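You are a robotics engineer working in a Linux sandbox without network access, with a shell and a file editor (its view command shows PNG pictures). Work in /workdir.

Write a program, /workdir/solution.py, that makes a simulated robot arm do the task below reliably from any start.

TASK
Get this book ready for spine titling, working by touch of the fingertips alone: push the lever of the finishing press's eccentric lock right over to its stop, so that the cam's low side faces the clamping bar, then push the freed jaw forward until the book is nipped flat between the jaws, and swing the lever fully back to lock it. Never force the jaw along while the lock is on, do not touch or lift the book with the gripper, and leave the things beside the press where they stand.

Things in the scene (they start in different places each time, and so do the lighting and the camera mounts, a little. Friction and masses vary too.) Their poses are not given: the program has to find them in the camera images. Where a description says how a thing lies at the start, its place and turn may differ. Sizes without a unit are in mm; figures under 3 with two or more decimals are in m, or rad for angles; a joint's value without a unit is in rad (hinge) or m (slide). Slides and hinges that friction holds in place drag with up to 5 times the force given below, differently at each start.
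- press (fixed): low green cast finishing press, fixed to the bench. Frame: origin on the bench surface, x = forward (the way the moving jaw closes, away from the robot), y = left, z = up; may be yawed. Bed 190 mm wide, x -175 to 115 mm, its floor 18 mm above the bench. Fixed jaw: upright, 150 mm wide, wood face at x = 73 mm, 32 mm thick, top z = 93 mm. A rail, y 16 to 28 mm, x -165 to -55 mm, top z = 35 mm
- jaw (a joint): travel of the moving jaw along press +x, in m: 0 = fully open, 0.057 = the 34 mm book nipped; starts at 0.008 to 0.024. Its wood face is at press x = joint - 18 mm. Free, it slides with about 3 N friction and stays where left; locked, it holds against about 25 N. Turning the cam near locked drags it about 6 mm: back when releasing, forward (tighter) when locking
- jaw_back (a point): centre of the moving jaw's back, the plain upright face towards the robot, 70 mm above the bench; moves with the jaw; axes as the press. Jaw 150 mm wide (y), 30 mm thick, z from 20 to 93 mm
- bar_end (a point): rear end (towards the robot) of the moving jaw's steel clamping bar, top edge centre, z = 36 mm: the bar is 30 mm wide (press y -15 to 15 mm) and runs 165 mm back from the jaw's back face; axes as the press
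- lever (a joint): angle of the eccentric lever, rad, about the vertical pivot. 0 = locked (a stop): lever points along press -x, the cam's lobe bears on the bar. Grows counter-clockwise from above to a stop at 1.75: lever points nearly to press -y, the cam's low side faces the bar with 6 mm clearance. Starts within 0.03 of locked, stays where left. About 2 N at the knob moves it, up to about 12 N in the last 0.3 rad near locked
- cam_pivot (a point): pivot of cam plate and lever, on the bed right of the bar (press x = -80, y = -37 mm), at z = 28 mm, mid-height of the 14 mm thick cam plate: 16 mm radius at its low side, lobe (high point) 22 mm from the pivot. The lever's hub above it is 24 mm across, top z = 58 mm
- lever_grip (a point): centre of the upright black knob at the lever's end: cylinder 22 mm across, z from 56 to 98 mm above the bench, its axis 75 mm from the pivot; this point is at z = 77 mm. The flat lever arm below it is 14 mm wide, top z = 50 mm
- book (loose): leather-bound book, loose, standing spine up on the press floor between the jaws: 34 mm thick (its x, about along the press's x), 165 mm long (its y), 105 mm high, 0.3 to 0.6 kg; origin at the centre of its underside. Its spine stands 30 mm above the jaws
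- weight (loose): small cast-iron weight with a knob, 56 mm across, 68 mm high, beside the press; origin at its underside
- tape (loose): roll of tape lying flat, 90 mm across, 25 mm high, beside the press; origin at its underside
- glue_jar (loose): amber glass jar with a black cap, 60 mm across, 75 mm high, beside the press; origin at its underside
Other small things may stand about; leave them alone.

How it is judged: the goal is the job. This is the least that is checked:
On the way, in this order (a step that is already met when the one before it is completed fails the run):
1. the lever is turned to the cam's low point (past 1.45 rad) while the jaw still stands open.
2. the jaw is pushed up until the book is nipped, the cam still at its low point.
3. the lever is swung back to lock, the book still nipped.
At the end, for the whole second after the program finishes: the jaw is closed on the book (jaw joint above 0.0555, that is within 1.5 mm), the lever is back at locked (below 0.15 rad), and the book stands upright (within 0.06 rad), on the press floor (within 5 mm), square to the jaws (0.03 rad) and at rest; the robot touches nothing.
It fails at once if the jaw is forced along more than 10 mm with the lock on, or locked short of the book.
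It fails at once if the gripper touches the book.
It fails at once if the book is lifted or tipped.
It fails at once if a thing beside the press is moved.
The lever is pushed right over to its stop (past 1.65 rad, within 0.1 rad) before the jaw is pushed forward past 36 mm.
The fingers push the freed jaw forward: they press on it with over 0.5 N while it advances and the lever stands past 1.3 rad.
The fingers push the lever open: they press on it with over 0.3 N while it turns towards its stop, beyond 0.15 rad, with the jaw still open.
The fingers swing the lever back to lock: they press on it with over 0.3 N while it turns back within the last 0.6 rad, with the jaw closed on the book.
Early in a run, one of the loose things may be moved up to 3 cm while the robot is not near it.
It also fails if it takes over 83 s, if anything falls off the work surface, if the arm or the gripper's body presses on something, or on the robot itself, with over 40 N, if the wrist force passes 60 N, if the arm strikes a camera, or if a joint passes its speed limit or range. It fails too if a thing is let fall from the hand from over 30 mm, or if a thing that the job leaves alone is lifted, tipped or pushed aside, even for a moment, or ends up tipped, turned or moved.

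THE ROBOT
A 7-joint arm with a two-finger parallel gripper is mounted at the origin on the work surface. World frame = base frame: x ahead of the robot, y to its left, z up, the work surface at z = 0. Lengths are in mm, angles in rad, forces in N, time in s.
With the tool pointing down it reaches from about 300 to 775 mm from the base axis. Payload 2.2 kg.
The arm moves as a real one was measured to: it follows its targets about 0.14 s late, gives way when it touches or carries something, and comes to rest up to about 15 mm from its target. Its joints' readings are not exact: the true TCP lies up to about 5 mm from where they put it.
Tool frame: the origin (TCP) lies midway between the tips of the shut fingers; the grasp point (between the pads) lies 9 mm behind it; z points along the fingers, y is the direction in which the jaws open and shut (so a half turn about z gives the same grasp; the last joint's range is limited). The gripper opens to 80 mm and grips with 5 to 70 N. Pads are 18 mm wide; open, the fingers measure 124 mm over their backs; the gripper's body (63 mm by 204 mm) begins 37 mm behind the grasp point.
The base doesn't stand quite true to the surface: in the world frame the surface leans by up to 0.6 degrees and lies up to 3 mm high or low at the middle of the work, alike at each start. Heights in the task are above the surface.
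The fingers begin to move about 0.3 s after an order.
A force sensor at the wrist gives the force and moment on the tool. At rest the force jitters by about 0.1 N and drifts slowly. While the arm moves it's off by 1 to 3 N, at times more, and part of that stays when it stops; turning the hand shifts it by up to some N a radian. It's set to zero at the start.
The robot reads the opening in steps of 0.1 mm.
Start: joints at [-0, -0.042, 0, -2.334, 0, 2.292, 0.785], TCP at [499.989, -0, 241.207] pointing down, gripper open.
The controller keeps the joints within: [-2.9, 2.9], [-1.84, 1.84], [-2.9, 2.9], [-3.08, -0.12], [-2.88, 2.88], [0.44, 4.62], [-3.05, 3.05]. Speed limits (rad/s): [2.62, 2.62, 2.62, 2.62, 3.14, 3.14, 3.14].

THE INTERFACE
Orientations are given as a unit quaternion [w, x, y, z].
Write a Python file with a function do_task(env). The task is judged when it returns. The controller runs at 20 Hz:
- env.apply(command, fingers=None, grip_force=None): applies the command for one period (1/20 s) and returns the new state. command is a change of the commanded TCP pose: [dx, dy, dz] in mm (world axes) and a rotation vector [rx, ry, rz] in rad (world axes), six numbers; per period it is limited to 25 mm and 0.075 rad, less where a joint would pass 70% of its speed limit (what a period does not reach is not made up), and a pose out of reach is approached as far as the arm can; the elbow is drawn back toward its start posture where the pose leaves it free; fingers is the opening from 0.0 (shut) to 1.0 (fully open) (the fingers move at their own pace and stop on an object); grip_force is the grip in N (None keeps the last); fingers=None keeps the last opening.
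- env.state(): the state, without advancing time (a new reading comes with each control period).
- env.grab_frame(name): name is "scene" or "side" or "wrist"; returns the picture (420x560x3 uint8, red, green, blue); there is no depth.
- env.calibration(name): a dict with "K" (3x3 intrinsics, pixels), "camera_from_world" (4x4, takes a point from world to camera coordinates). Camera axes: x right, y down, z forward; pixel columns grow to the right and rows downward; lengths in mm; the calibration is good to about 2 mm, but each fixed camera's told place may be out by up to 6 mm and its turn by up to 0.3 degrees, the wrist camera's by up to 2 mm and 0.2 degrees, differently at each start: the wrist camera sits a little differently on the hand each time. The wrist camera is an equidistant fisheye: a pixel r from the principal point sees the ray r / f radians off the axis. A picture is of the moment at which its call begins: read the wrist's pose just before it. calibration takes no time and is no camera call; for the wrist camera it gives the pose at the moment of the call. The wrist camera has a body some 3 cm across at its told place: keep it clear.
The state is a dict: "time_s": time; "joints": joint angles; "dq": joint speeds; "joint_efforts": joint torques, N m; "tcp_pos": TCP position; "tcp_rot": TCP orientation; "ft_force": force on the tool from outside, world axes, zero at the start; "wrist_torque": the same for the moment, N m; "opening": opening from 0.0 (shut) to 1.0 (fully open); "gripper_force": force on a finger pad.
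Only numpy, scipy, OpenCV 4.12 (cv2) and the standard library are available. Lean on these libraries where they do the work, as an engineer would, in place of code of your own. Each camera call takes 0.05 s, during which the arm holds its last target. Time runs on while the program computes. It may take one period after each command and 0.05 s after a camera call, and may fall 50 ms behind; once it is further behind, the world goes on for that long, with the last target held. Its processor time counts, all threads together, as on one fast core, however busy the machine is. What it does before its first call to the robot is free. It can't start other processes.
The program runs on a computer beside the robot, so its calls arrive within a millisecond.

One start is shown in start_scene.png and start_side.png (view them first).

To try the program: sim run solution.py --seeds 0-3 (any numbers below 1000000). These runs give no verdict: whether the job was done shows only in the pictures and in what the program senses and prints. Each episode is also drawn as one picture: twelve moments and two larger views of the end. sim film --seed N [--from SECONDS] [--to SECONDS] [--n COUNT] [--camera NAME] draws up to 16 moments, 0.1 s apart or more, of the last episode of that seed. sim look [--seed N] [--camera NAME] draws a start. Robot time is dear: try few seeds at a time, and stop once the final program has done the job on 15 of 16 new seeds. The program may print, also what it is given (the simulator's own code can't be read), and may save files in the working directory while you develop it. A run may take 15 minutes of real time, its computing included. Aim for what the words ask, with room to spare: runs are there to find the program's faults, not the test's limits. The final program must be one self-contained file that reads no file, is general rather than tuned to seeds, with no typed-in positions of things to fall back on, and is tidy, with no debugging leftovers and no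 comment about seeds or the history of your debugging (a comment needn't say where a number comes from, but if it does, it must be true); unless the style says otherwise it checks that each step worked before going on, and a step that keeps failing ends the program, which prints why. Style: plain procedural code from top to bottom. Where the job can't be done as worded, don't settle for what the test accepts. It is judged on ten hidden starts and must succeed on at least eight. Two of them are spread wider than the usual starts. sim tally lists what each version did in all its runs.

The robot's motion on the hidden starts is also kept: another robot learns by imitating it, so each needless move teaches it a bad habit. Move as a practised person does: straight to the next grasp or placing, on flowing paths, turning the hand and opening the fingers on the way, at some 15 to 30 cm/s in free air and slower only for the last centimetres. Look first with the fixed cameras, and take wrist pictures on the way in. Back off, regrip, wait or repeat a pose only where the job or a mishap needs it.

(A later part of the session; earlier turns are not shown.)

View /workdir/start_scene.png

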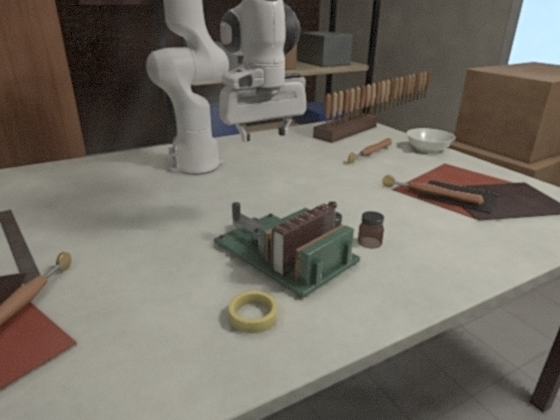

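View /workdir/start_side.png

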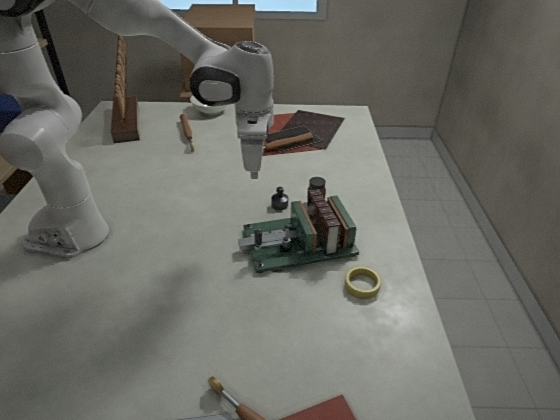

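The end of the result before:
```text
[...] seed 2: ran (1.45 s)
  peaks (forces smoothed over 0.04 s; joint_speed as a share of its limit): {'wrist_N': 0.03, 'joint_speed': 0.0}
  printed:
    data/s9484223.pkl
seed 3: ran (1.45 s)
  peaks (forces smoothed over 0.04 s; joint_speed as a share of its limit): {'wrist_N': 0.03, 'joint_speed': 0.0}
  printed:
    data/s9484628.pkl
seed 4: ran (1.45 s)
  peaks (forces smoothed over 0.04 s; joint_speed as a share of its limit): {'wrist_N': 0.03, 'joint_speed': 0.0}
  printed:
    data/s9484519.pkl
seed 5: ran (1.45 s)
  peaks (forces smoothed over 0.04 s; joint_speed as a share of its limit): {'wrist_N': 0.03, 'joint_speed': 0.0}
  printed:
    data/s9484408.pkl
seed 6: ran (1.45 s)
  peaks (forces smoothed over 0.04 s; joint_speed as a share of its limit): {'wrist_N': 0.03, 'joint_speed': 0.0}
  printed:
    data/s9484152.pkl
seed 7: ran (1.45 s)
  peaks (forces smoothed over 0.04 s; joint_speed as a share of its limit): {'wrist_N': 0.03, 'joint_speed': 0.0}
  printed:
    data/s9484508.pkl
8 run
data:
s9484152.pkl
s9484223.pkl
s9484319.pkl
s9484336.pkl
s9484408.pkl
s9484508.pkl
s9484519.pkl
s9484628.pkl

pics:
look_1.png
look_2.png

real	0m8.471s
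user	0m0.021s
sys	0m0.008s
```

```bash
cd /workdir; i=0; for n in 9484336 9484319 9484223 9484628 9484519 9484408 9484152 9484508; do mv data/s$n.pkl data/start$i.pkl; i=$((i+1)); done
cat > mont.py <<'E'
import pickle,cv2,numpy as np
D=[pickle.load(open(f'data/start{i}.pkl','rb')) for i in range(8)]
im=np.vstack([np.hstack([d['wrist'] for d in D[r*3:r*3+3]]+[np.zeros((420,560,3),'u1')]*(r==2)) for r in range(3)])
cv2.imwrite('pics/m_w.png',im[...,::-1])
rows=[]
for n,(x,y) in (('scene',(180,150)),('side',(190,140))):
  for r in range(2):
    rows.append(np.hstack([cv2.resize(d[n][y:y+170,x:x+230],None,fx=2,fy=2,interpolation=cv2.INTER_CUBIC) for d in D[r*4:r*4+4]]))
cv2.imwrite('pics/m_f.png',np.vstack(rows)[...,::-1])
cv2.imwrite('pics/big.png',cv2.resize(D[1]['wrist'][:280,:380],None,fx=4,fy=4,interpolation=cv2.INTER_CUBIC)[...,::-1])
np.set_printoptions(precision=3,suppress=True)
for d in D: print(d['wrist_cal']['K'][[0,0,1],[0,2,2]],np.linalg.inv(d['wrist_cal']['camera_from_world'])[:3,3],np.linalg.inv(d['side_cal']['camera_from_world'])[:3,3])
E
python3 mont.py
```

View /workdir/pics/m_w.png

View /workdir/pics/m_f.png

View /workdir/pics/big.png

```text
[329.62  275.355 207.347] [577.703  -6.42  332.338] [ 582.482 -893.065  772.003]
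[329.62  275.355 207.347] [577.703  -6.419 332.338] [ 581.978 -878.666  786.349]
[329.62  275.355 207.347] [577.702  -6.418 332.339] [ 578.146 -874.628  808.068]
[329.62  275.355 207.347] [577.703  -6.419 332.338] [ 562.025 -869.208  772.482]
[329.62  275.355 207.347] [577.703  -6.419 332.338] [ 597.54  -905.737  801.101]
[329.62  275.355 207.347] [577.702  -6.419 332.339] [ 564.977 -881.951  791.727]
[329.62  275.355 207.347] [577.703  -6.419 332.338] [ 582.569 -892.438  785.262]
[329.62  275.355 207.347] [577.704  -6.418 332.338] [ 563.941 -897.225  792.369]
```

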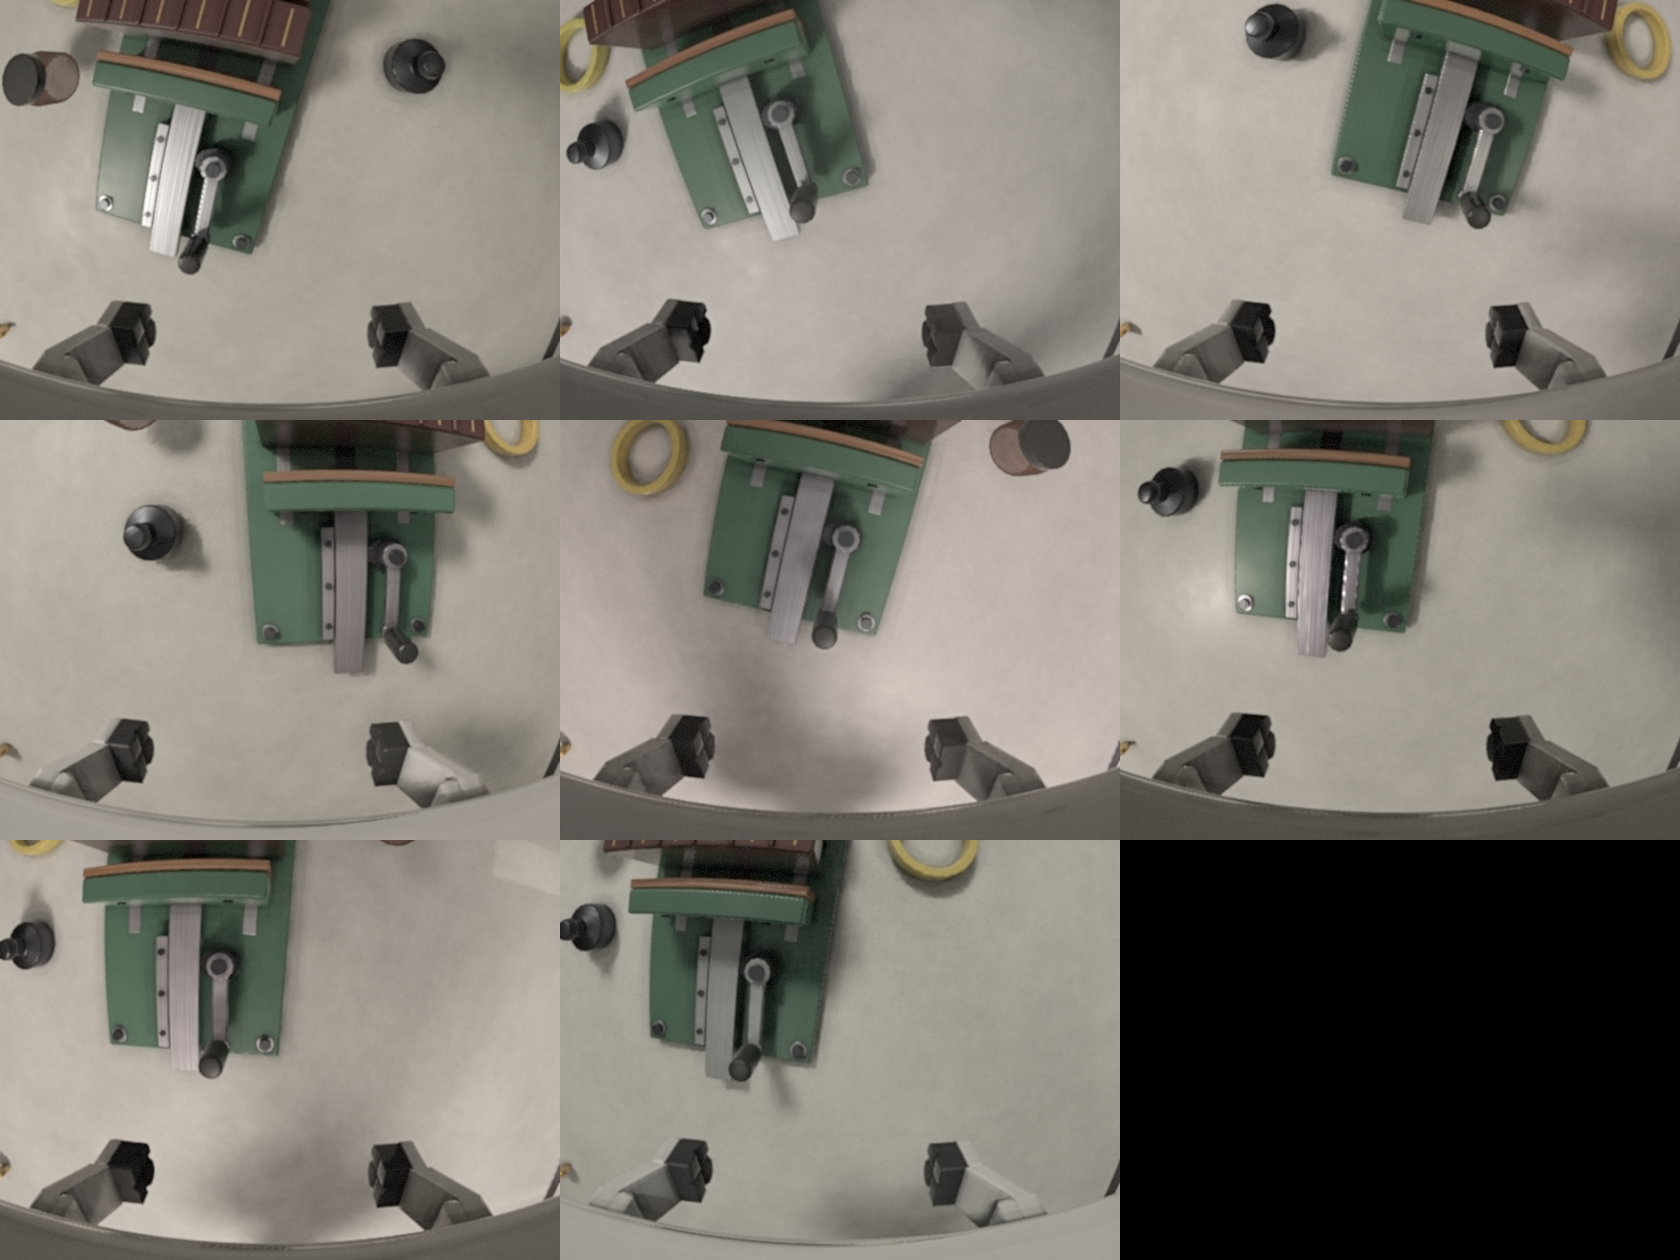

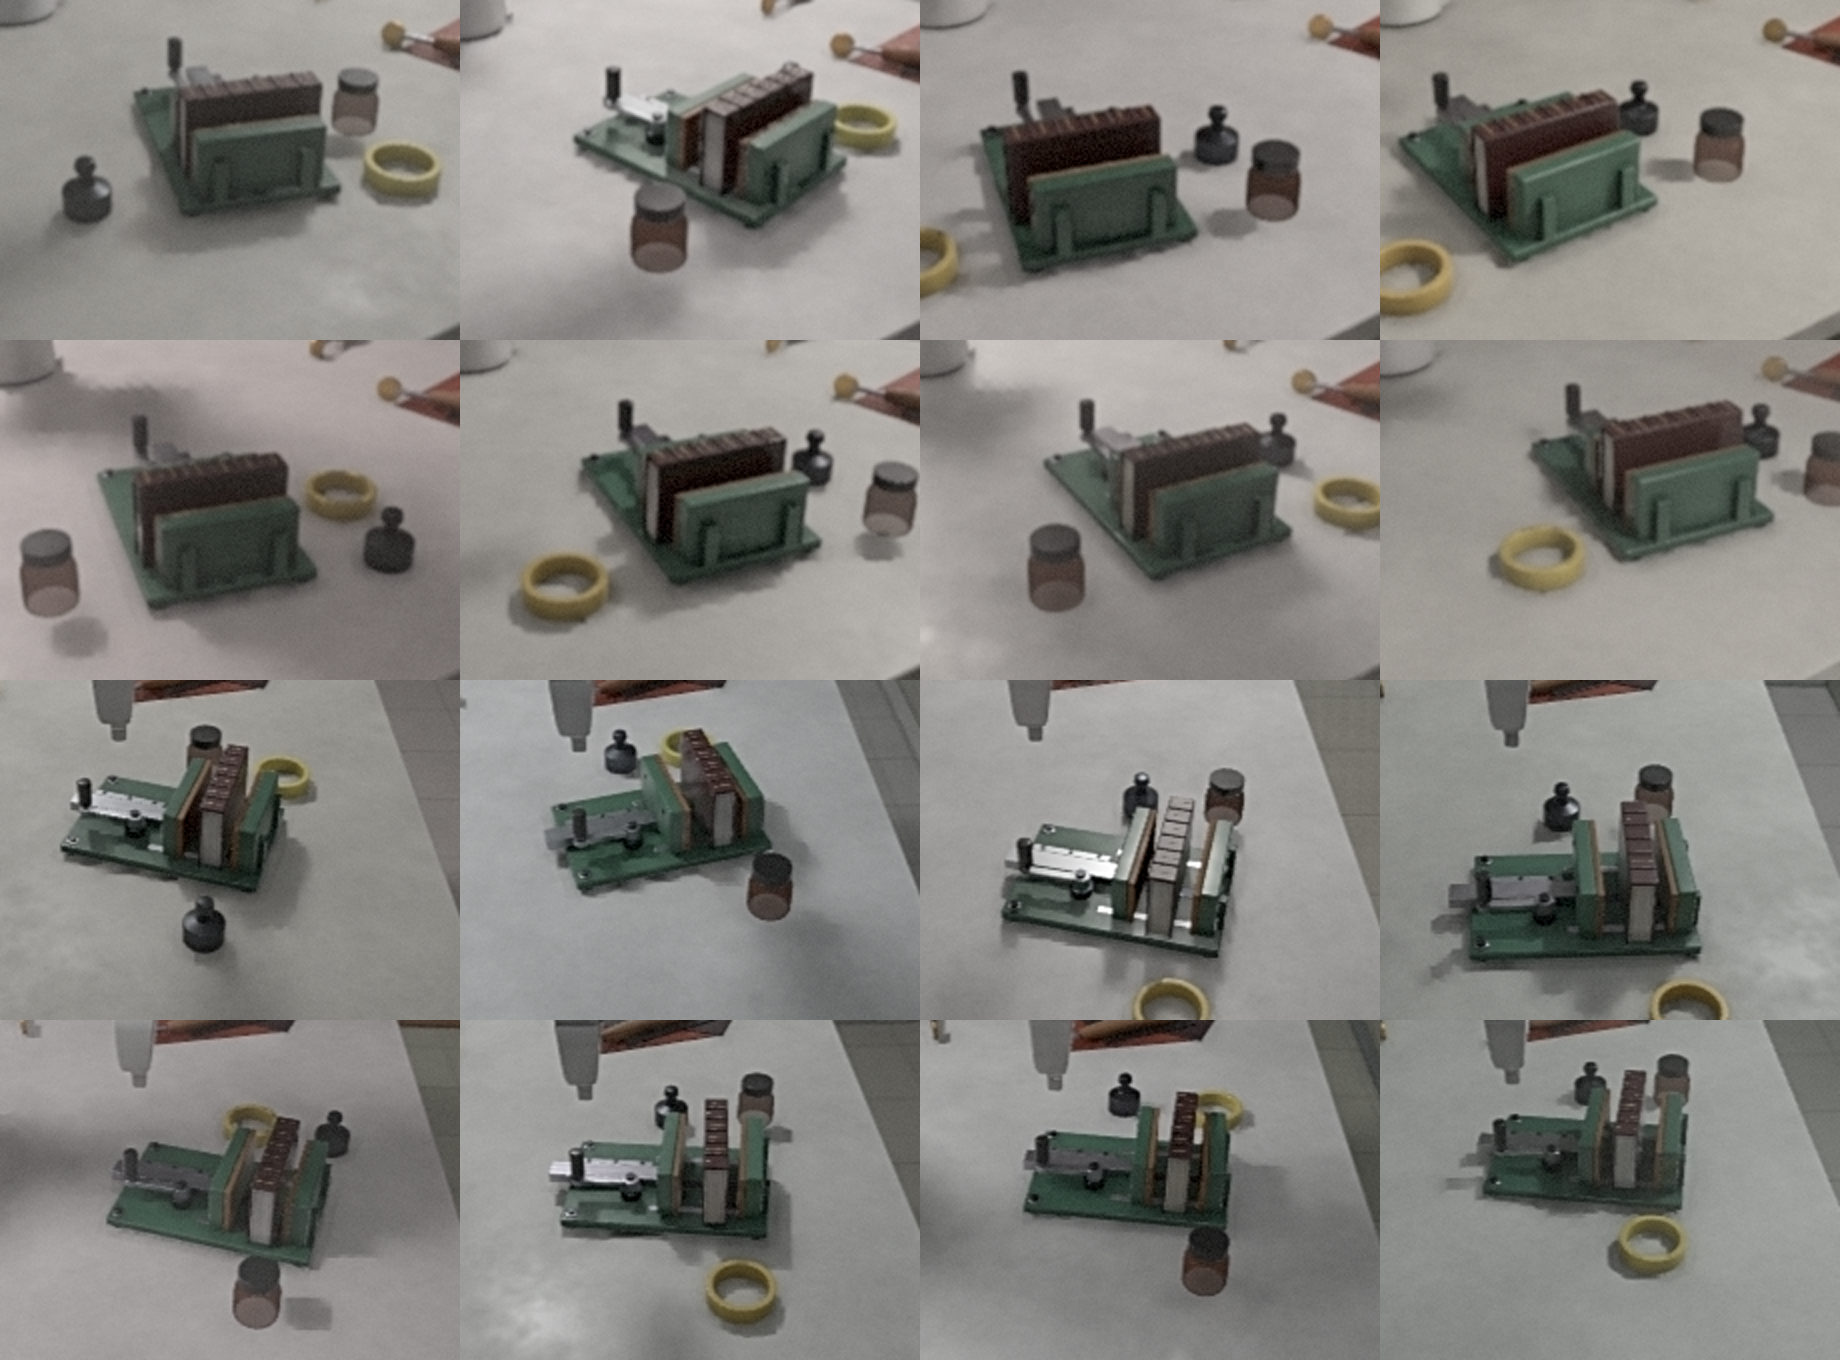

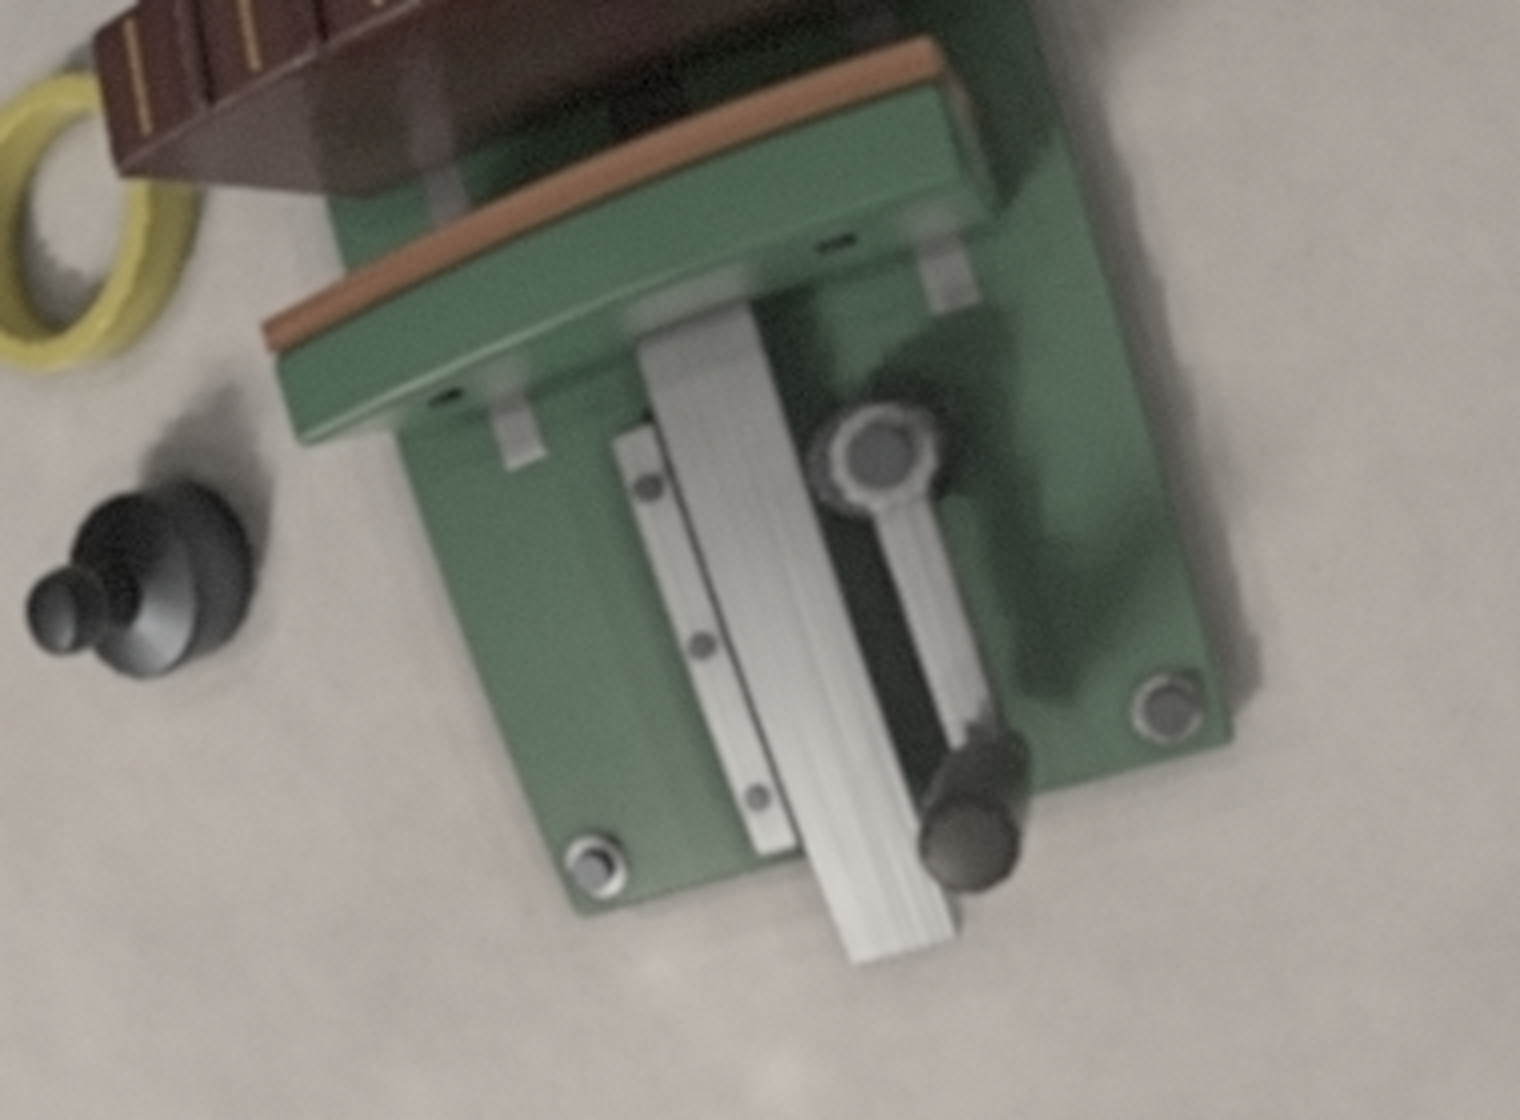

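```bash
cd /workdir; cat > vis.py <<'E'
import cv2
import numpy as np
from scipy.spatial.transform import Rotation

cv2.setNumThreads(1)

# The press in its own frame (mm, rad).
BED_REAR, BED_FRONT, BED_HALF, BED_TOP = -175.0, 115.0, 95.0, 18.0
JAW_HALF, JAW_TOP, JAW_FACE, JAW_BACK, FIXED_FACE = 75.0, 93.0, -18.0, -48.0, 73.0
WOOD = 6.0
NIPPED = 57.0
PIVOT = np.array([-80.0, -37.0, 0.0])
LEVER_LENGTH, KNOB_RADIUS, KNOB_TOP, LEVER_STOP = 75.0, 11.0, 98.0, 1.75
UP = np.array([0.0, 0.0, 1.0])
X, Y, Z, YAW, JAW, LEVER = range(6)
GREEN, LIGHT = 0, 1


def heading(angle):
    return np.array([np.cos(angle), np.sin(angle), 0.0])


def yaw_matrix(yaw):
    return np.column_stack([heading(yaw), heading(yaw + np.pi / 2), UP])


def to_world(press, points):
    return points @ yaw_matrix(press[YAW]).T + press[:3]


def to_press(press, points):
    return (points - press[:3]) @ yaw_matrix(press[YAW])


def knob_axis(lever):
    return PIVOT - LEVER_LENGTH * heading(lever)


def make_view(image, calibration, fisheye):
    rgb = image.astype(np.float32)
    bench = np.median(rgb[::8, ::8].reshape(-1, 3), axis=0)
    rgb *= 150.0 / bench
    channels = (rgb[..., 1] - rgb[..., 0], rgb[..., 1])
    return {"channels": [cv2.GaussianBlur(c, (0, 0), 0.8) for c in channels], "fisheye": fisheye,
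            "K": np.asarray(calibration["K"]), "pose": np.asarray(calibration["camera_from_world"])}


def project(view, points):
    ray = points @ view["pose"][:3, :3].T + view["pose"][:3, 3]
    if view["fisheye"]:
        off_axis = np.hypot(ray[..., 0], ray[..., 1]) + 1e-9
        scale = np.arctan2(off_axis, ray[..., 2]) / off_axis
    else:
        scale = 1.0 / ray[..., 2]
    return ray[..., :2] * scale[..., None] * np.diag(view["K"])[:2] + view["K"][:2, 2]


def sample(channel, pixels):
    return cv2.remap(channel, pixels.astype(np.float32), None, cv2.INTER_LINEAR, borderMode=cv2.BORDER_REPLICATE)


def find_press(views):
    cell = 4.0
    xs, ys = np.arange(200.0, 1000.0, cell), np.arange(-450.0, 450.0, cell)
    plane = np.stack(np.broadcast_arrays(xs[:, None], ys, BED_TOP), axis=-1)
    green = 0
    for view in views:
        chroma, light = view["channels"]
        green = green + sample(np.clip(chroma / (light + 15) * 8 - 0.5, 0, 1), project(view, plane))
    span = np.arange(-220.0, 221.0, cell)
    patch = np.stack(np.broadcast_arrays(span[:, None], span, 0.0), axis=-1)
    best = (-np.inf,)
    for yaw in np.arange(-1.0, 1.01, 0.04):
        x, y, _ = np.moveaxis(patch @ yaw_matrix(yaw), -1, 0)
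        outside = np.maximum(np.maximum(BED_REAR - x, x - BED_FRONT), np.abs(y) - BED_HALF)
        inner, outer = (outside < 0) & (outside > -24), (outside > 0) & (outside < 24)
        template = (inner / inner.sum() - outer / outer.sum()).astype(np.float32)
        _, score, _, (col, row) = cv2.minMaxLoc(cv2.matchTemplate(green, template, cv2.TM_CCORR))
        best = max(best, (score / len(views), xs[row] - span[0], ys[col] - span[0], yaw))
    return best
E
cat > t1.py <<'E'
import pickle,time
from vis import *
out=[]
for i in range(8):
    d=pickle.load(open(f'data/start{i}.pkl','rb'))
    t=time.process_time()
    V=[make_view(d[n],d[n+'_cal'],n=='wrist') for n in ('scene','side','wrist')]
    b=find_press(V[:2]); print(np.round(b,2),np.round(find_press(V[1:2]),2),np.round(find_press(V[2:]),2),time.process_time()-t)
    p=np.array([b[1],b[2],0,b[3]])
    im=d['wrist'].copy()
    s=np.linspace(0,1,30)[:,None]
    C=np.array([[-175,-95,18],[115,-95,18],[115,95,18],[-175,95,18.]])
    for k in range(4):
        for q in project(V[2],to_world(p,C[k]*s+C[k-1]*(1-s))): cv2.circle(im,tuple(q.astype(int)),1,(255,0,0),-1)
    out.append(im)
out.append(cv2.cvtColor(np.clip(V[2]['channels'][0]*3+128,0,255).astype('u1'),cv2.COLOR_GRAY2RGB))
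cv2.imwrite('pics/o.png',np.vstack([np.hstack(out[r*3:r*3+3]) for r in range(3)])[...,::-1])
E
python3 t1.py
```

View /workdir/pics/o.png

```text
[ 3.10e-01  5.96e+02  5.40e+01 -2.80e-01] [ 4.70e-01  5.92e+02  5.40e+01 -2.80e-01] [ 2.90e-01  4.72e+02  9.80e+01 -2.80e-01] 0.2864293010000001
[3.90e-01 6.44e+02 8.20e+01 2.40e-01] [4.80e-01 6.28e+02 8.20e+01 2.80e-01] [3.50e-01 5.12e+02 6.60e+01 2.80e-01] 0.21103283299999998
[ 3.10e-01  6.52e+02 -7.80e+01 -2.40e-01] [ 2.40e-01  6.44e+02 -7.80e+01 -2.40e-01] [ 4.20e-01  5.32e+02 -5.00e+01 -2.40e-01] 0.21062695200000014
[ 5.20e-01  6.32e+02 -7.80e+01  8.00e-02] [ 5.60e-01  6.28e+02 -8.20e+01  4.00e-02] [ 4.6e-01  6.2e+02 -7.4e+01  4.0e-02] 0.20727410999999996
[ 4.6e-01  6.4e+02 -6.0e+00 -2.4e-01] [ 5.30e-01  6.32e+02 -6.00e+00 -2.40e-01] [ 4.30e-01  5.28e+02  3.00e+01 -2.40e-01] 0.20508959799999982
[ 4.7e-01  6.4e+02  5.0e+01 -1.2e-01] [ 5.10e-01  6.32e+02  5.00e+01 -1.20e-01] [ 3.20e-01  5.08e+02  7.40e+01 -1.20e-01] 0.20645427800000005
[ 4.60e-01  6.36e+02  6.60e+01 -8.00e-02] [ 6.30e-01  6.36e+02  6.60e+01 -8.00e-02] [ 4.1e-01  5.2e+02  7.8e+01 -4.0e-02] 0.20622777800000014
[ 3.50e-01  6.32e+02  8.20e+01 -1.20e-01] [ 4.20e-01  6.24e+02  8.20e+01 -1.20e-01] [ 3.90e-01  6.28e+02  8.20e+01 -1.60e-01] 0.20571276800000016
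```

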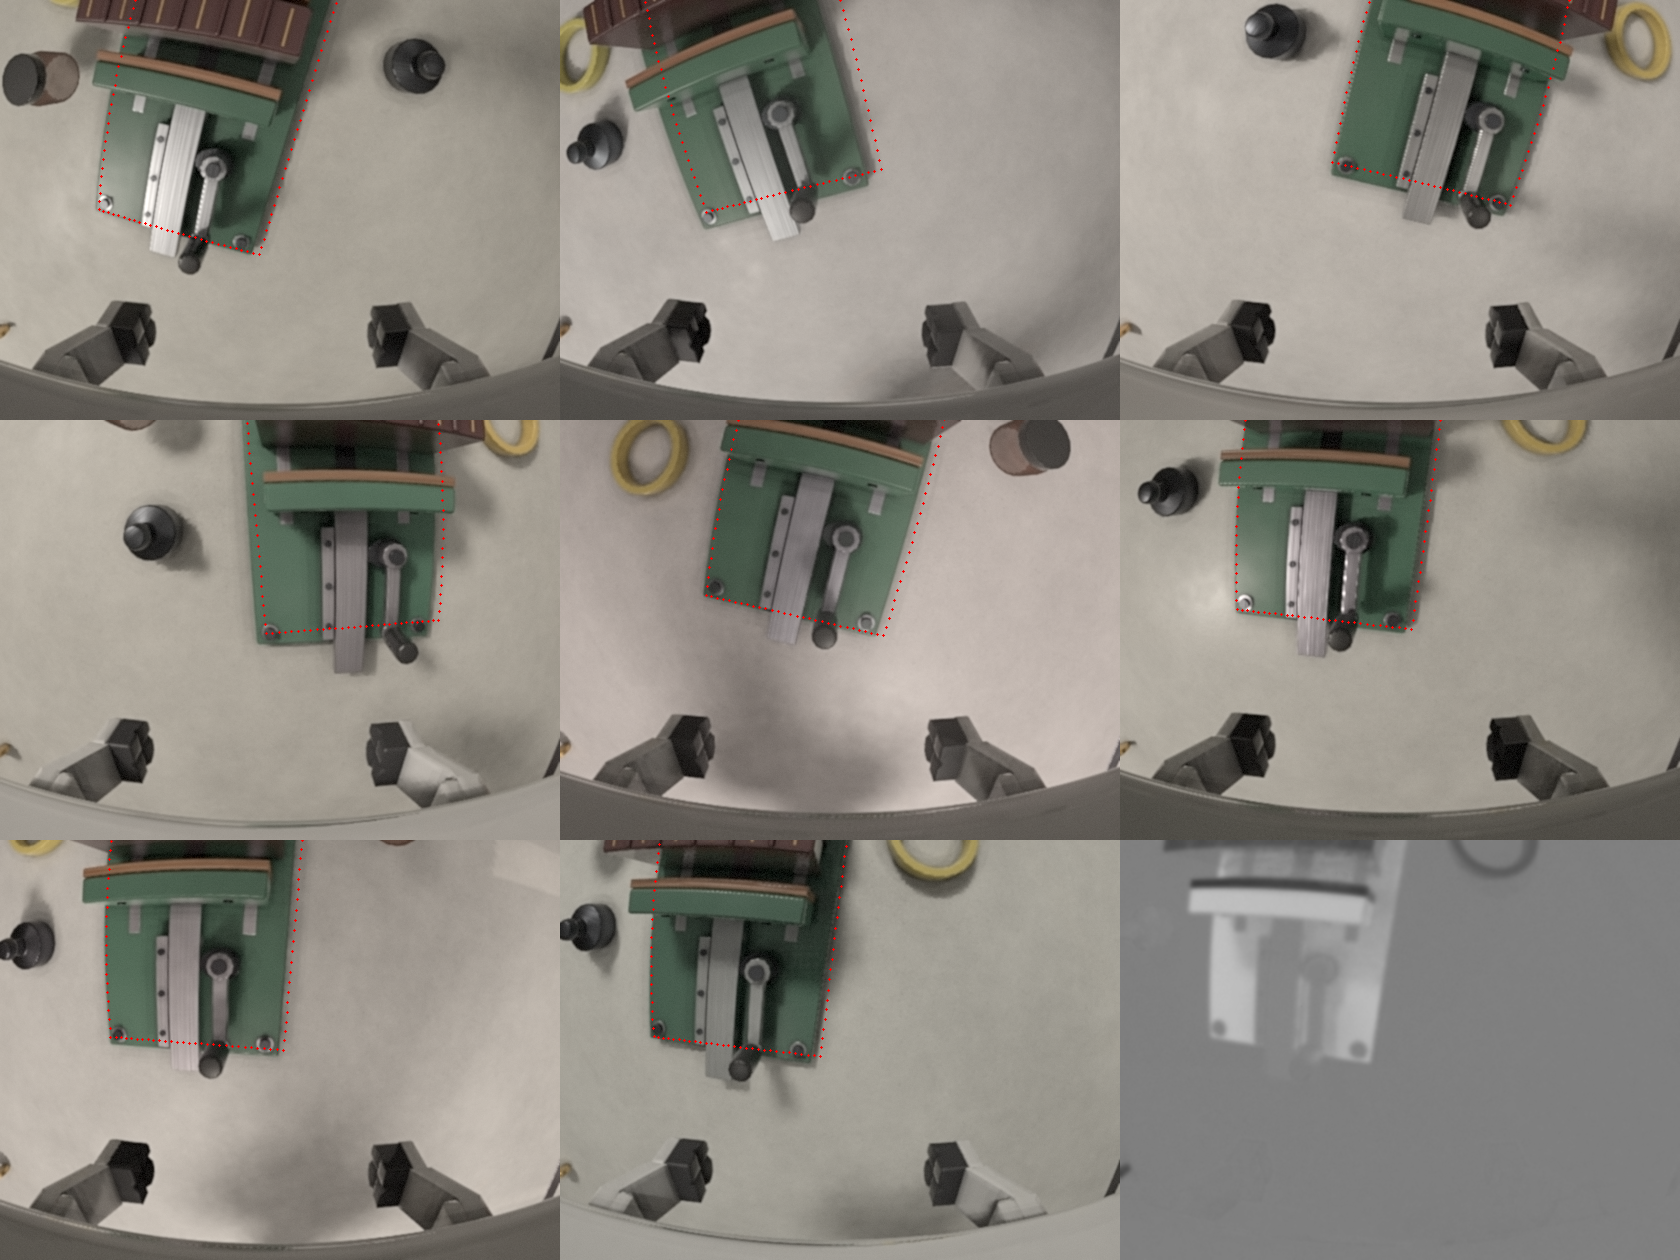

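```bash
cd /workdir; cat >> vis.py <<'E'


def outline(press):
    """Points on the press's telling edges, each with the level direction out of the part,
    the channel it shows in, the sign of that channel's step outwards, and whether it is painted on."""
    face, lever = press[JAW] + JAW_FACE, press[LEVER]
    ahead, left = heading(0.0), heading(np.pi / 2)
    across = heading(lever + np.pi / 2)
    edges = []

    def line(start, end, out, sign, count, flush=False):
        points = np.linspace(start, end, count)
        edges.append(np.column_stack([points, np.tile([*out, GREEN, sign, flush], (count, 1))]))

    line([BED_REAR, -90, BED_TOP], [BED_REAR, 90, BED_TOP], -ahead, -1, 36)
    for side in (-1, 1):
        line([BED_REAR + 4, side * BED_HALF, BED_TOP], [BED_FRONT - 4, side * BED_HALF, BED_TOP], side * left, -1, 50)
        line(knob_axis(lever) + 14 * heading(lever) + side * 7 * across + 50 * UP,
             PIVOT - 22 * heading(lever) + side * 7 * across + 50 * UP, side * across, 1, 8)
    line([-160, 28, 35], [-60, 28, 35], left, 1, 16)
    line([face - WOOD, -70, JAW_TOP], [face - WOOD, 70, JAW_TOP], -ahead, 1, 24, True)
    line([face, -70, JAW_TOP], [face, 70, JAW_TOP], ahead, 1, 24, True)
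    for angle in np.linspace(0, 2 * np.pi, 24, endpoint=False):
        edges.append([[*(knob_axis(lever) + KNOB_RADIUS * heading(angle) + KNOB_TOP * UP), *heading(angle), LIGHT, 1, 0]])
    return np.vstack(edges)


def unhidden(press, points, eye):
    back, knob = press[JAW] + JAW_BACK, knob_axis(press[LEVER])
    boxes = np.array([[[back, -JAW_HALF, 20], [back + 30, JAW_HALF, JAW_TOP]],
                      [[back + 30, -86, 18], [FIXED_FACE, 86, 123]],
                      [[FIXED_FACE, -JAW_HALF, 18], [FIXED_FACE + 32, JAW_HALF, JAW_TOP]],
                      [[back - 165, -17, 18], [back, 28, 35]],
                      [knob + [-12, -12, 40], knob + [12, 12, KNOB_TOP]]])
    start = points + 0.5 * UP
    reach = (boxes[:, :, None] - start) / (eye - start + 1e-9)
    enter, leave = reach.min(axis=1).max(axis=-1), reach.max(axis=1).min(axis=-1)
    return ~((enter < leave) & (leave > 0)).any(axis=0)


def match_edges(view, press, reach):
    model = outline(press)
    points, out, channel, sign, flush = model[:, :3], model[:, 3:6], model[:, 6], model[:, 7], model[:, 8]
    eye = to_press(press, np.linalg.inv(view["pose"])[:3, 3])
    pixels = project(view, to_world(press, points))
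    along = project(view, to_world(press, points + np.cross(out, UP))) - pixels
    normal = np.column_stack([along[:, 1], -along[:, 0]]) / np.linalg.norm(along, axis=1, keepdims=True)
    sight = (eye - points) / np.linalg.norm(eye - points, axis=1, keepdims=True)
    usable = unhidden(press, points, eye) & ((flush > 0) | ((sight * out).sum(axis=1) < 0.05))
    usable &= ((pixels > 4) & (pixels < (555, 295))).all(axis=1)
    steps = np.arange(-reach - 1, reach + 1.1, 0.5)
    scan = pixels[:, None] + steps[:, None] * normal[:, None]
    profile = np.where(channel[:, None] == GREEN, sample(view["channels"][GREEN], scan), sample(view["channels"][LIGHT], scan) / 4)
    slope = (profile[:, 4:] - profile[:, :-4]) * sign[:, None]
    peak = slope.argmax(axis=1)
    strength = slope.max(axis=1)
    weight = np.clip(slope - 0.7 * strength[:, None], 0, None) * (np.abs(np.arange(slope.shape[1]) - peak[:, None]) <= 4)
    shift = (weight * steps[2:-2]).sum(axis=1) / (weight.sum(axis=1) + 1e-9)
    found = usable & (strength > 2.0) & (peak > 0) & (peak < slope.shape[1] - 1)
    return usable, found, pixels + shift[:, None] * normal, normal


def fit_press(view, guess, doubt, reaches):
    press = guess.copy()
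    nudges = np.array([0.1, 0.1, 0.1, 0.001, 0.1, 0.001])
    for reach in reaches:
        usable, found, target, normal = match_edges(view, press, reach)
        def miss(p):
            return ((project(view, to_world(p, outline(p)[:, :3])) - target) * normal).sum(axis=1)[found]
        r0 = miss(press)
        J = np.column_stack([(miss(press + np.eye(6)[k] * nudges[k]) - r0) / nudges[k] for k in range(6)])
        from scipy.optimize import least_squares
        A = np.vstack([J, np.diag(1 / doubt)]); b = np.r_[r0, (press - guess) / doubt]
        step = np.zeros(6)
        for _ in range(6):
            w = np.ones(len(b)); w[:len(r0)] = 1 / np.sqrt(1 + ((r0 + J @ step) / max(0.7, reach / 5)) ** 2)
            step = -np.linalg.lstsq(A * w[:, None], b * w, rcond=None)[0]
        press += step
    res = r0 + J @ step
    return press, (np.abs(res) < 1.5).sum() / max(1, usable.sum()), (usable, found, target, res)
E
cat > t2.py <<'E'
import pickle,time
from vis import *
np.set_printoptions(precision=3,suppress=True,linewidth=150)
def draw(img,V,p,dbg,S=2):
    im=cv2.resize(img,None,fx=S,fy=S,interpolation=cv2.INTER_CUBIC)
    u,f,t,res=dbg
    for q,uu,ff,tt in zip(project(V,to_world(p,outline(p)[:,:3])),u,f,t):
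        if ff: cv2.circle(im,tuple(np.round((tt+.5)*S-.5).astype(int)),2,(0,255,255),-1)
        if uu: cv2.circle(im,tuple(np.round((q+.5)*S-.5).astype(int)),1,(255,0,0),-1)
    return im
if __name__=='__main__':
  out=[]
  for i in range(8):
    d=pickle.load(open(f'data/start{i}.pkl','rb'))
    V=[make_view(d[n],d[n+'_cal'],n=='wrist') for n in ('scene','side','wrist')]
    b=find_press(V[:2])
    t=time.process_time()
    p,q,dbg=fit_press(V[2],np.array([b[1],b[2],0,b[3],16,0.]),np.array([20,20,3,.1,8,.03]),(28,16,8,4,3))
    print(p,q,np.median(np.abs(dbg[3])),time.process_time()-t)
    idx=np.where(dbg[1])[0]; bounds=np.cumsum([0,36,50,8,50,8,16,24,24,24])
    print('   ',np.array([np.median(dbg[3][(idx>=a)&(idx<b)]) if ((idx>=a)&(idx<b)).any() else np.nan for a,b in zip(bounds,bounds[1:])]))
    out.append(draw(d['wrist'],V[2],p,dbg)[:580,140:940])
  cv2.imwrite('pics/o.png',np.vstack([np.hstack(out[r*2:r*2+2]) for r in range(3)])[...,::-1])
E
python3 t2.py
```

View /workdir/pics/o.png

```text
[593.039  62.396  -6.286  -0.288  18.875   0.03 ] 0.8079470198675497 0.11923276429854446 0.07766882200000003
    [-0.139  0.043    nan  0.036    nan -2.273  0.013    nan  0.301]
[621.77   98.302  -6.918   0.272  11.393   0.011] 0.8428571428571429 0.2601718730491738 0.02274737800000004
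    [-0.124  0.068    nan  0.275    nan -2.014 -0.003    nan  0.412]
[637.477 -74.604  -6.402  -0.245  15.402   0.016] 0.9298245614035088 0.193464610535726 0.022513586999999946
    [ 0.241  0.147 -1.514  0.069    nan    nan -0.008    nan  0.342]
[616.038 -72.463  -4.764   0.051  53.014   0.014] 0.84251968503937 0.18764176263220245 0.022739537000000087
    [-0.101  0.169 -1.011  0.026    nan    nan -0.078    nan  0.456]
[635.955   0.931  -9.363  -0.248  16.079   0.013] 0.7560975609756098 0.18467186116814266 0.021298795999999953
    [-0.143  0.094 -0.754  0.141 -1.962 -2.142 -0.014 -2.302  0.384]
[633.191  56.302  -8.101  -0.129   6.727  -0.004] 0.7409638554216867 0.2785007179182799 0.02195085699999999
    [ 0.08  -0.049    nan  0.511 -1.773 -1.556 -0.069 -2.046 -0.058]
[626.249  73.4    -6.515  -0.073  22.436   0.014] 0.8284023668639053 0.2535116771247891 0.022289966999999855
    [ 0.025 -0.013    nan  0.353 -0.265 -1.421 -0.052 -2.324  0.42 ]
[624.527  86.075  -7.248  -0.163  11.513   0.027] 0.8273809523809523 0.3151902945314422 0.022237596999999942
    [-0.007  0.022    nan  0.341  0.002 -1.404 -0.111 -1.512  0.289]
```

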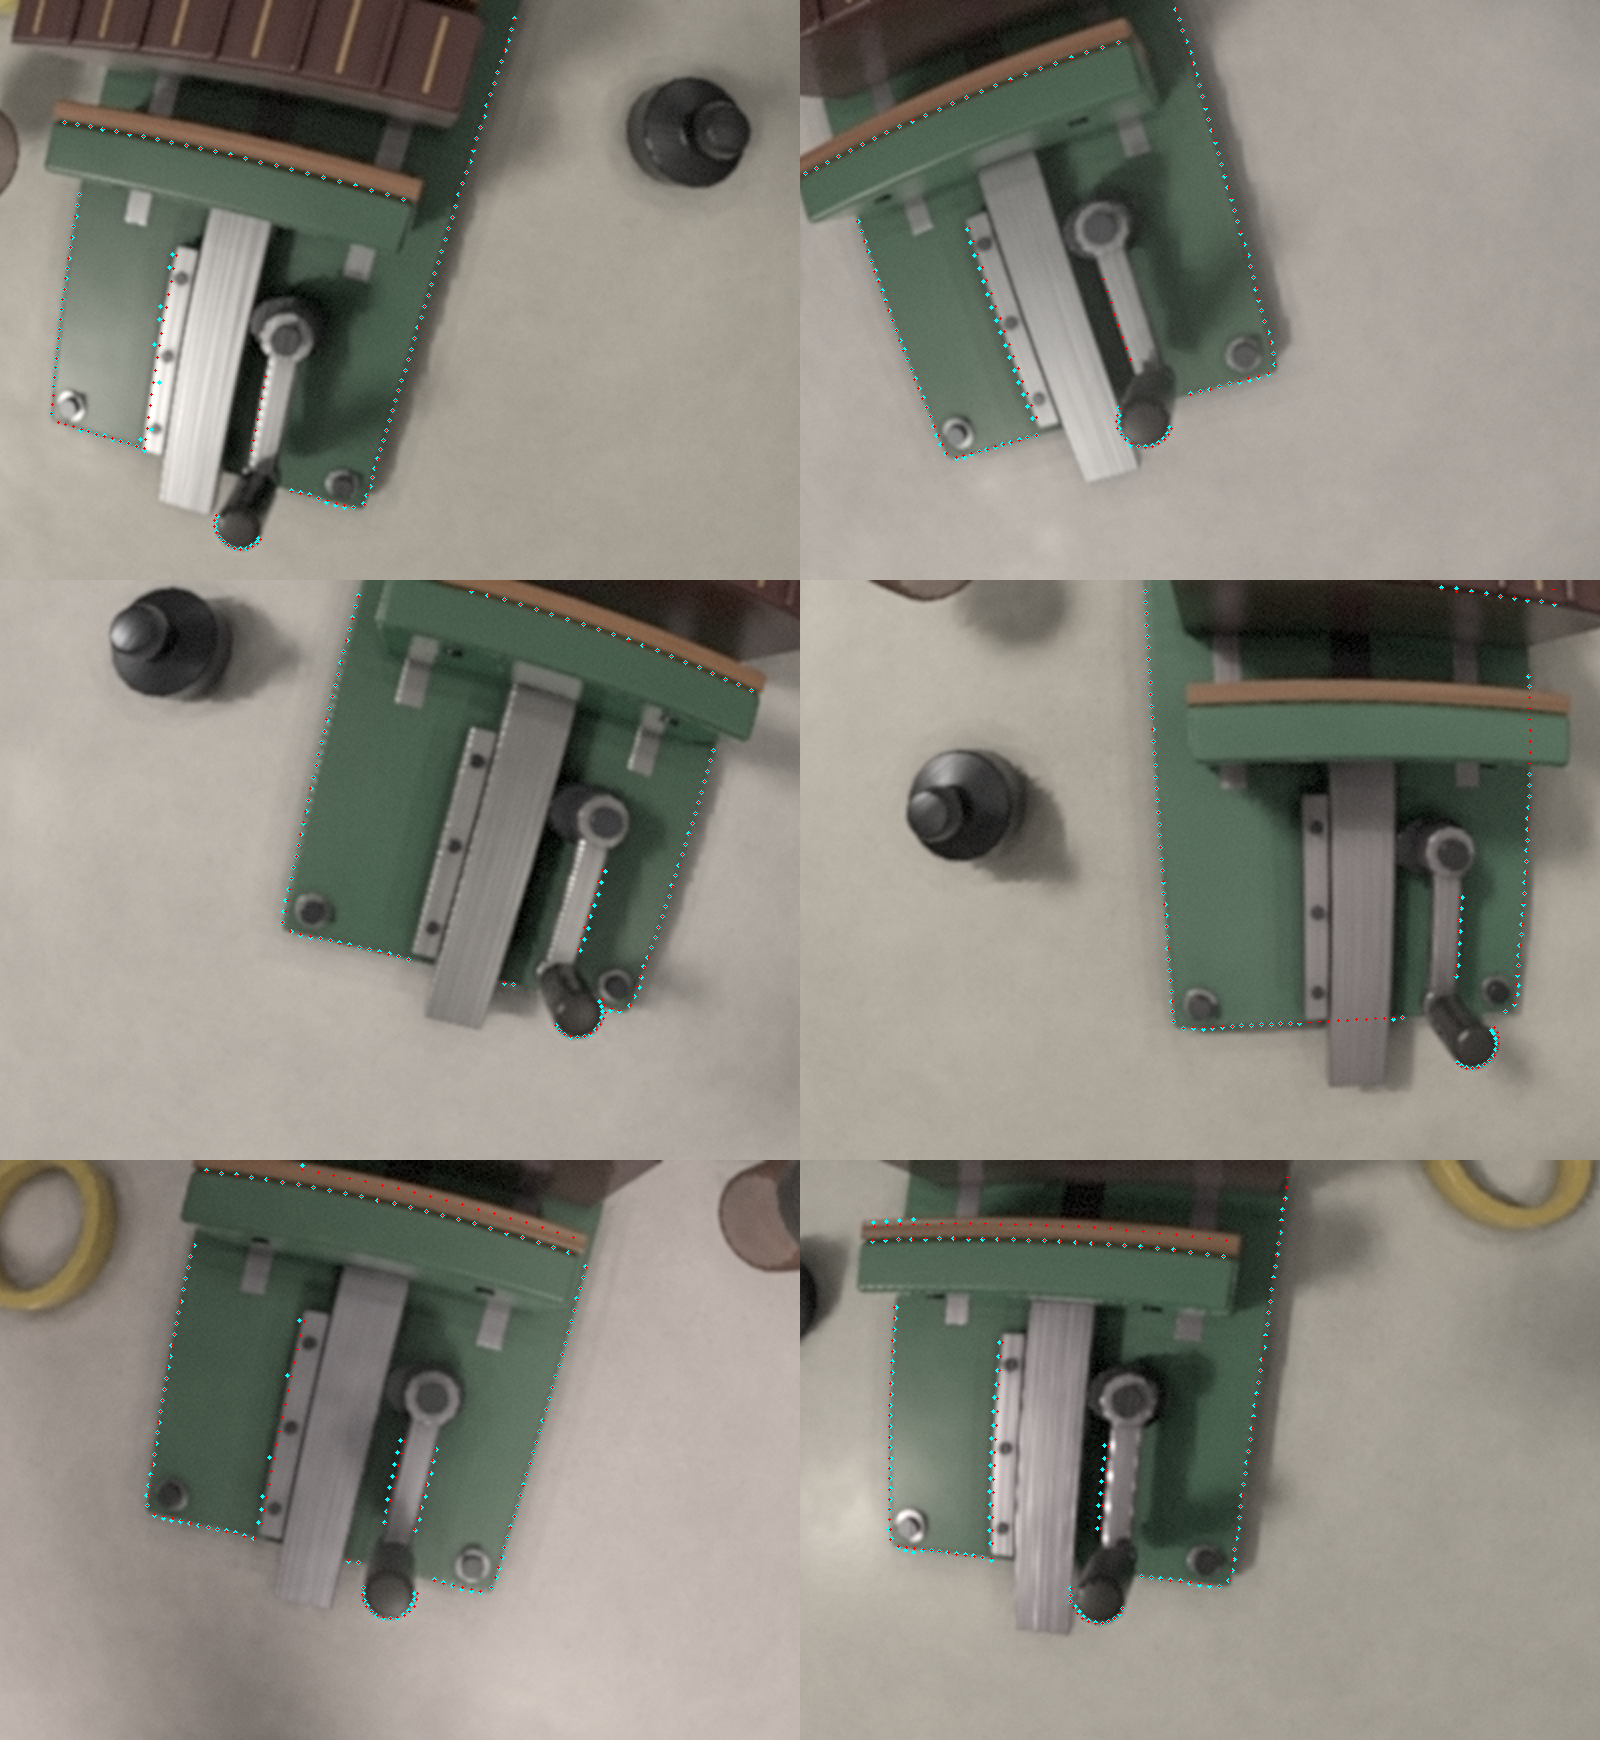

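```bash
cd /workdir; sed -i 's/^WOOD = 6.0/WOOD = 8.0/; /from scipy.optimize import least_squares/d' vis.py
cat > logwrap.py <<'E'


_inner = do_task
def do_task(env):
    import pickle
    log = {"steps": [], "frames": []}
    class W:
        def state(s): return env.state()
        def calibration(s, n): return env.calibration(n)
        def grab_frame(s, n):
            st = env.state(); c = env.calibration(n); im = env.grab_frame(n)
            log["frames"].append((n, st, c, im)); return im
        def apply(s, c, fingers=None, grip_force=None):
            st = env.apply(c, fingers=fingers, grip_force=grip_force)
            log["steps"].append((np.array(c), st, dict(globals().get("TRACE", {})))); return st
    w = W()
    try:
        _inner(w)
    finally:
        for n in ("wrist", "side"): w.grab_frame(n)
        name = "data/run_%d.pkl" % (int(log["frames"][0][3].sum()) % 100000)
        pickle.dump(log, open(name, "wb")); print(name)
E
cat vis.py > exp1.py; cat >> exp1.py <<'E'
TRACE={}
def do_task(env):
    V=[]
    for n in ('scene','side','wrist'):
        c=env.calibration(n); V.append(make_view(env.grab_frame(n),c,n=='wrist'))
    b=find_press(V[:2])
    P,q,_=fit_press(V[2],np.array([b[1],b[2],0,b[3],16,0.]),np.array([20,20,3,.1,.01,.03]),(28,16))
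    P,q,_=fit_press(V[2],P,np.array([20,20,3,.1,8,.03]),(14,8,4,3))
    print(P,q)
    s=env.state(); R={'p':s['tcp_pos'].copy(),'r':Rotation.from_euler('x',np.pi),'s':s,'bias':np.zeros(3),'h':[s['tcp_pos'].copy()]*4}
    def step(p,yaw,tilt,free=None,tag=''):
        w=to_world(P,p); R['h'].append(w)
        e=R['h'][-4]-R['s']['tcp_pos']
        if free is not None:
            d=yaw_matrix(P[3])@free; e=e-d*(e@d)
        R['bias']+=0.06*e
        r=Rotation.from_euler('ZYX',[yaw+P[3],-tilt,np.pi])
        d=np.clip(w+R['bias']-R['p'],-14,14); rv=(r*R['r'].inv()).as_rotvec(); rv*=min(1,.074/(np.linalg.norm(rv)+1e-9))
        R['p']=R['p']+d; R['r']=Rotation.from_rotvec(rv)*R['r']
        TRACE.update(ref=p.copy(),yaw=yaw,tilt=tilt,P=P.copy(),cmd=R['p'].copy(),tag=tag,bias=R['bias'].copy())
        R['s']=env.apply(np.r_[d,rv],fingers=0.0,grip_force=30); R['ref']=(p,yaw,tilt)
    R['ref']=(to_press(P,s['tcp_pos']),-P[3],0)
    def glide(pts,yaw,tilt,T,shots=()):
        p0,y0,t0=R['ref']; n=int(T*20)
        for i in range(1,n+1):
            u=i/n; u=u*u*(3-2*u); C=np.array([p0,*pts],float)
            while len(C)>1: C=C[:-1]*(1-u)+C[1:]*u
            step(C[0],y0+(yaw-y0)*u,t0+(tilt-t0)*u,tag='glide')
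            if i in shots: env.grab_frame('wrist')
    def hold(n):
        for _ in range(n): step(*R['ref'],tag='hold')
    def tip(a,side,gap=0): return knob_axis(a)-side*(20+gap)*heading(a-np.pi/2)+79*UP
    def F(): return R['s']['ft_force']@yaw_matrix(P[3])
    t=tip(0,1,10)
    glide([t+[0,5,70],t],-np.pi/2,0,2.0,(14,22,28,34)); hold(8); env.grab_frame('wrist')
    def sweep(a0,a1,side,lim):
        f0=F(); a=a0
        while side*(a1-a)>0:
            a+=side*(0.04 if abs(a-(1.75 if side>0 else 0))>.2 and side*(a-(1.75 if side>0 else 0))<0 else 0.015); ac=np.clip(a,0,1.75); d=side*heading(ac-np.pi/2)
            step(tip(ac,side,-side*(a-ac)*75),ac-np.pi/2,0,d,'sweep')
            if np.linalg.norm(F()-f0)>(lim if side*(a-.9)>0 else 36): break
        for _ in range(4): step(*R['ref'],d,'holdpush')
    sweep(-10/75,2.1,1,20)
    glide([tip(1.75,1,10)],1.75-np.pi/2,0,.5); env.grab_frame('wrist')
    x=P[JAW]-6-48-9-12
    glide([[-100,-50,78],[-100,0,76],[x,0,75]],0,.2,1.5,(8,16,24)); hold(3); env.grab_frame('wrist'); f0=F()
    while x<35:
        x+=2.5 if x<-8 else 1; step(np.array([x,0,75.]),0,.2,heading(0),'jaw')
        if np.linalg.norm(F()-f0)>28: break
    for _ in range(4): step(*R['ref'],heading(0),'holdpush')
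    glide([[-30,0,76],[-25,-40,78],[-25,-100,79],tip(1.75,-1,10)],1.75-np.pi/2,0,1.6,(8,12,16,24)); hold(3); env.grab_frame('wrist')
    sweep(1.75+10/75,-.45,-1,32)
    t=tip(0,-1,12)
    glide([t,t,t+[0,0,70]],-np.pi/2,0,1.2,(10,16)); hold(5)
E
cat logwrap.py >> exp1.py; sim run exp1.py --seeds 0-1
```

```text
seed 0: ran (21.97 s, 0.07 s of it while the program computed)
  peaks (forces smoothed over 0.04 s; joint_speed as a share of its limit): {'wrist_N': 23.39, 'joint_speed': 0.5}
  printed:
    [ 5.93009202e+02  6.24101710e+01 -6.33302422e+00 -2.87806776e-01
      2.09099940e+01  3.37828960e-02] 0.803921568627451
    data/run_21033.pkl
seed 1: ran (22.12 s, 0.07 s of it while the program computed)
  peaks (forces smoothed over 0.04 s; joint_speed as a share of its limit): {'wrist_N': 24.94, 'joint_speed': 0.33}
  printed:
    [ 6.21652661e+02  9.83337892e+01 -7.23635920e+00  2.71740970e-01
      1.38281230e+01  1.14341927e-02] 0.8597560975609756
    data/run_78890.pkl
seed 0 drawn, picture: /workdir/pics/film_10_0.png
seed 1 drawn, picture: /workdir/pics/film_10_1.png
2 run
```

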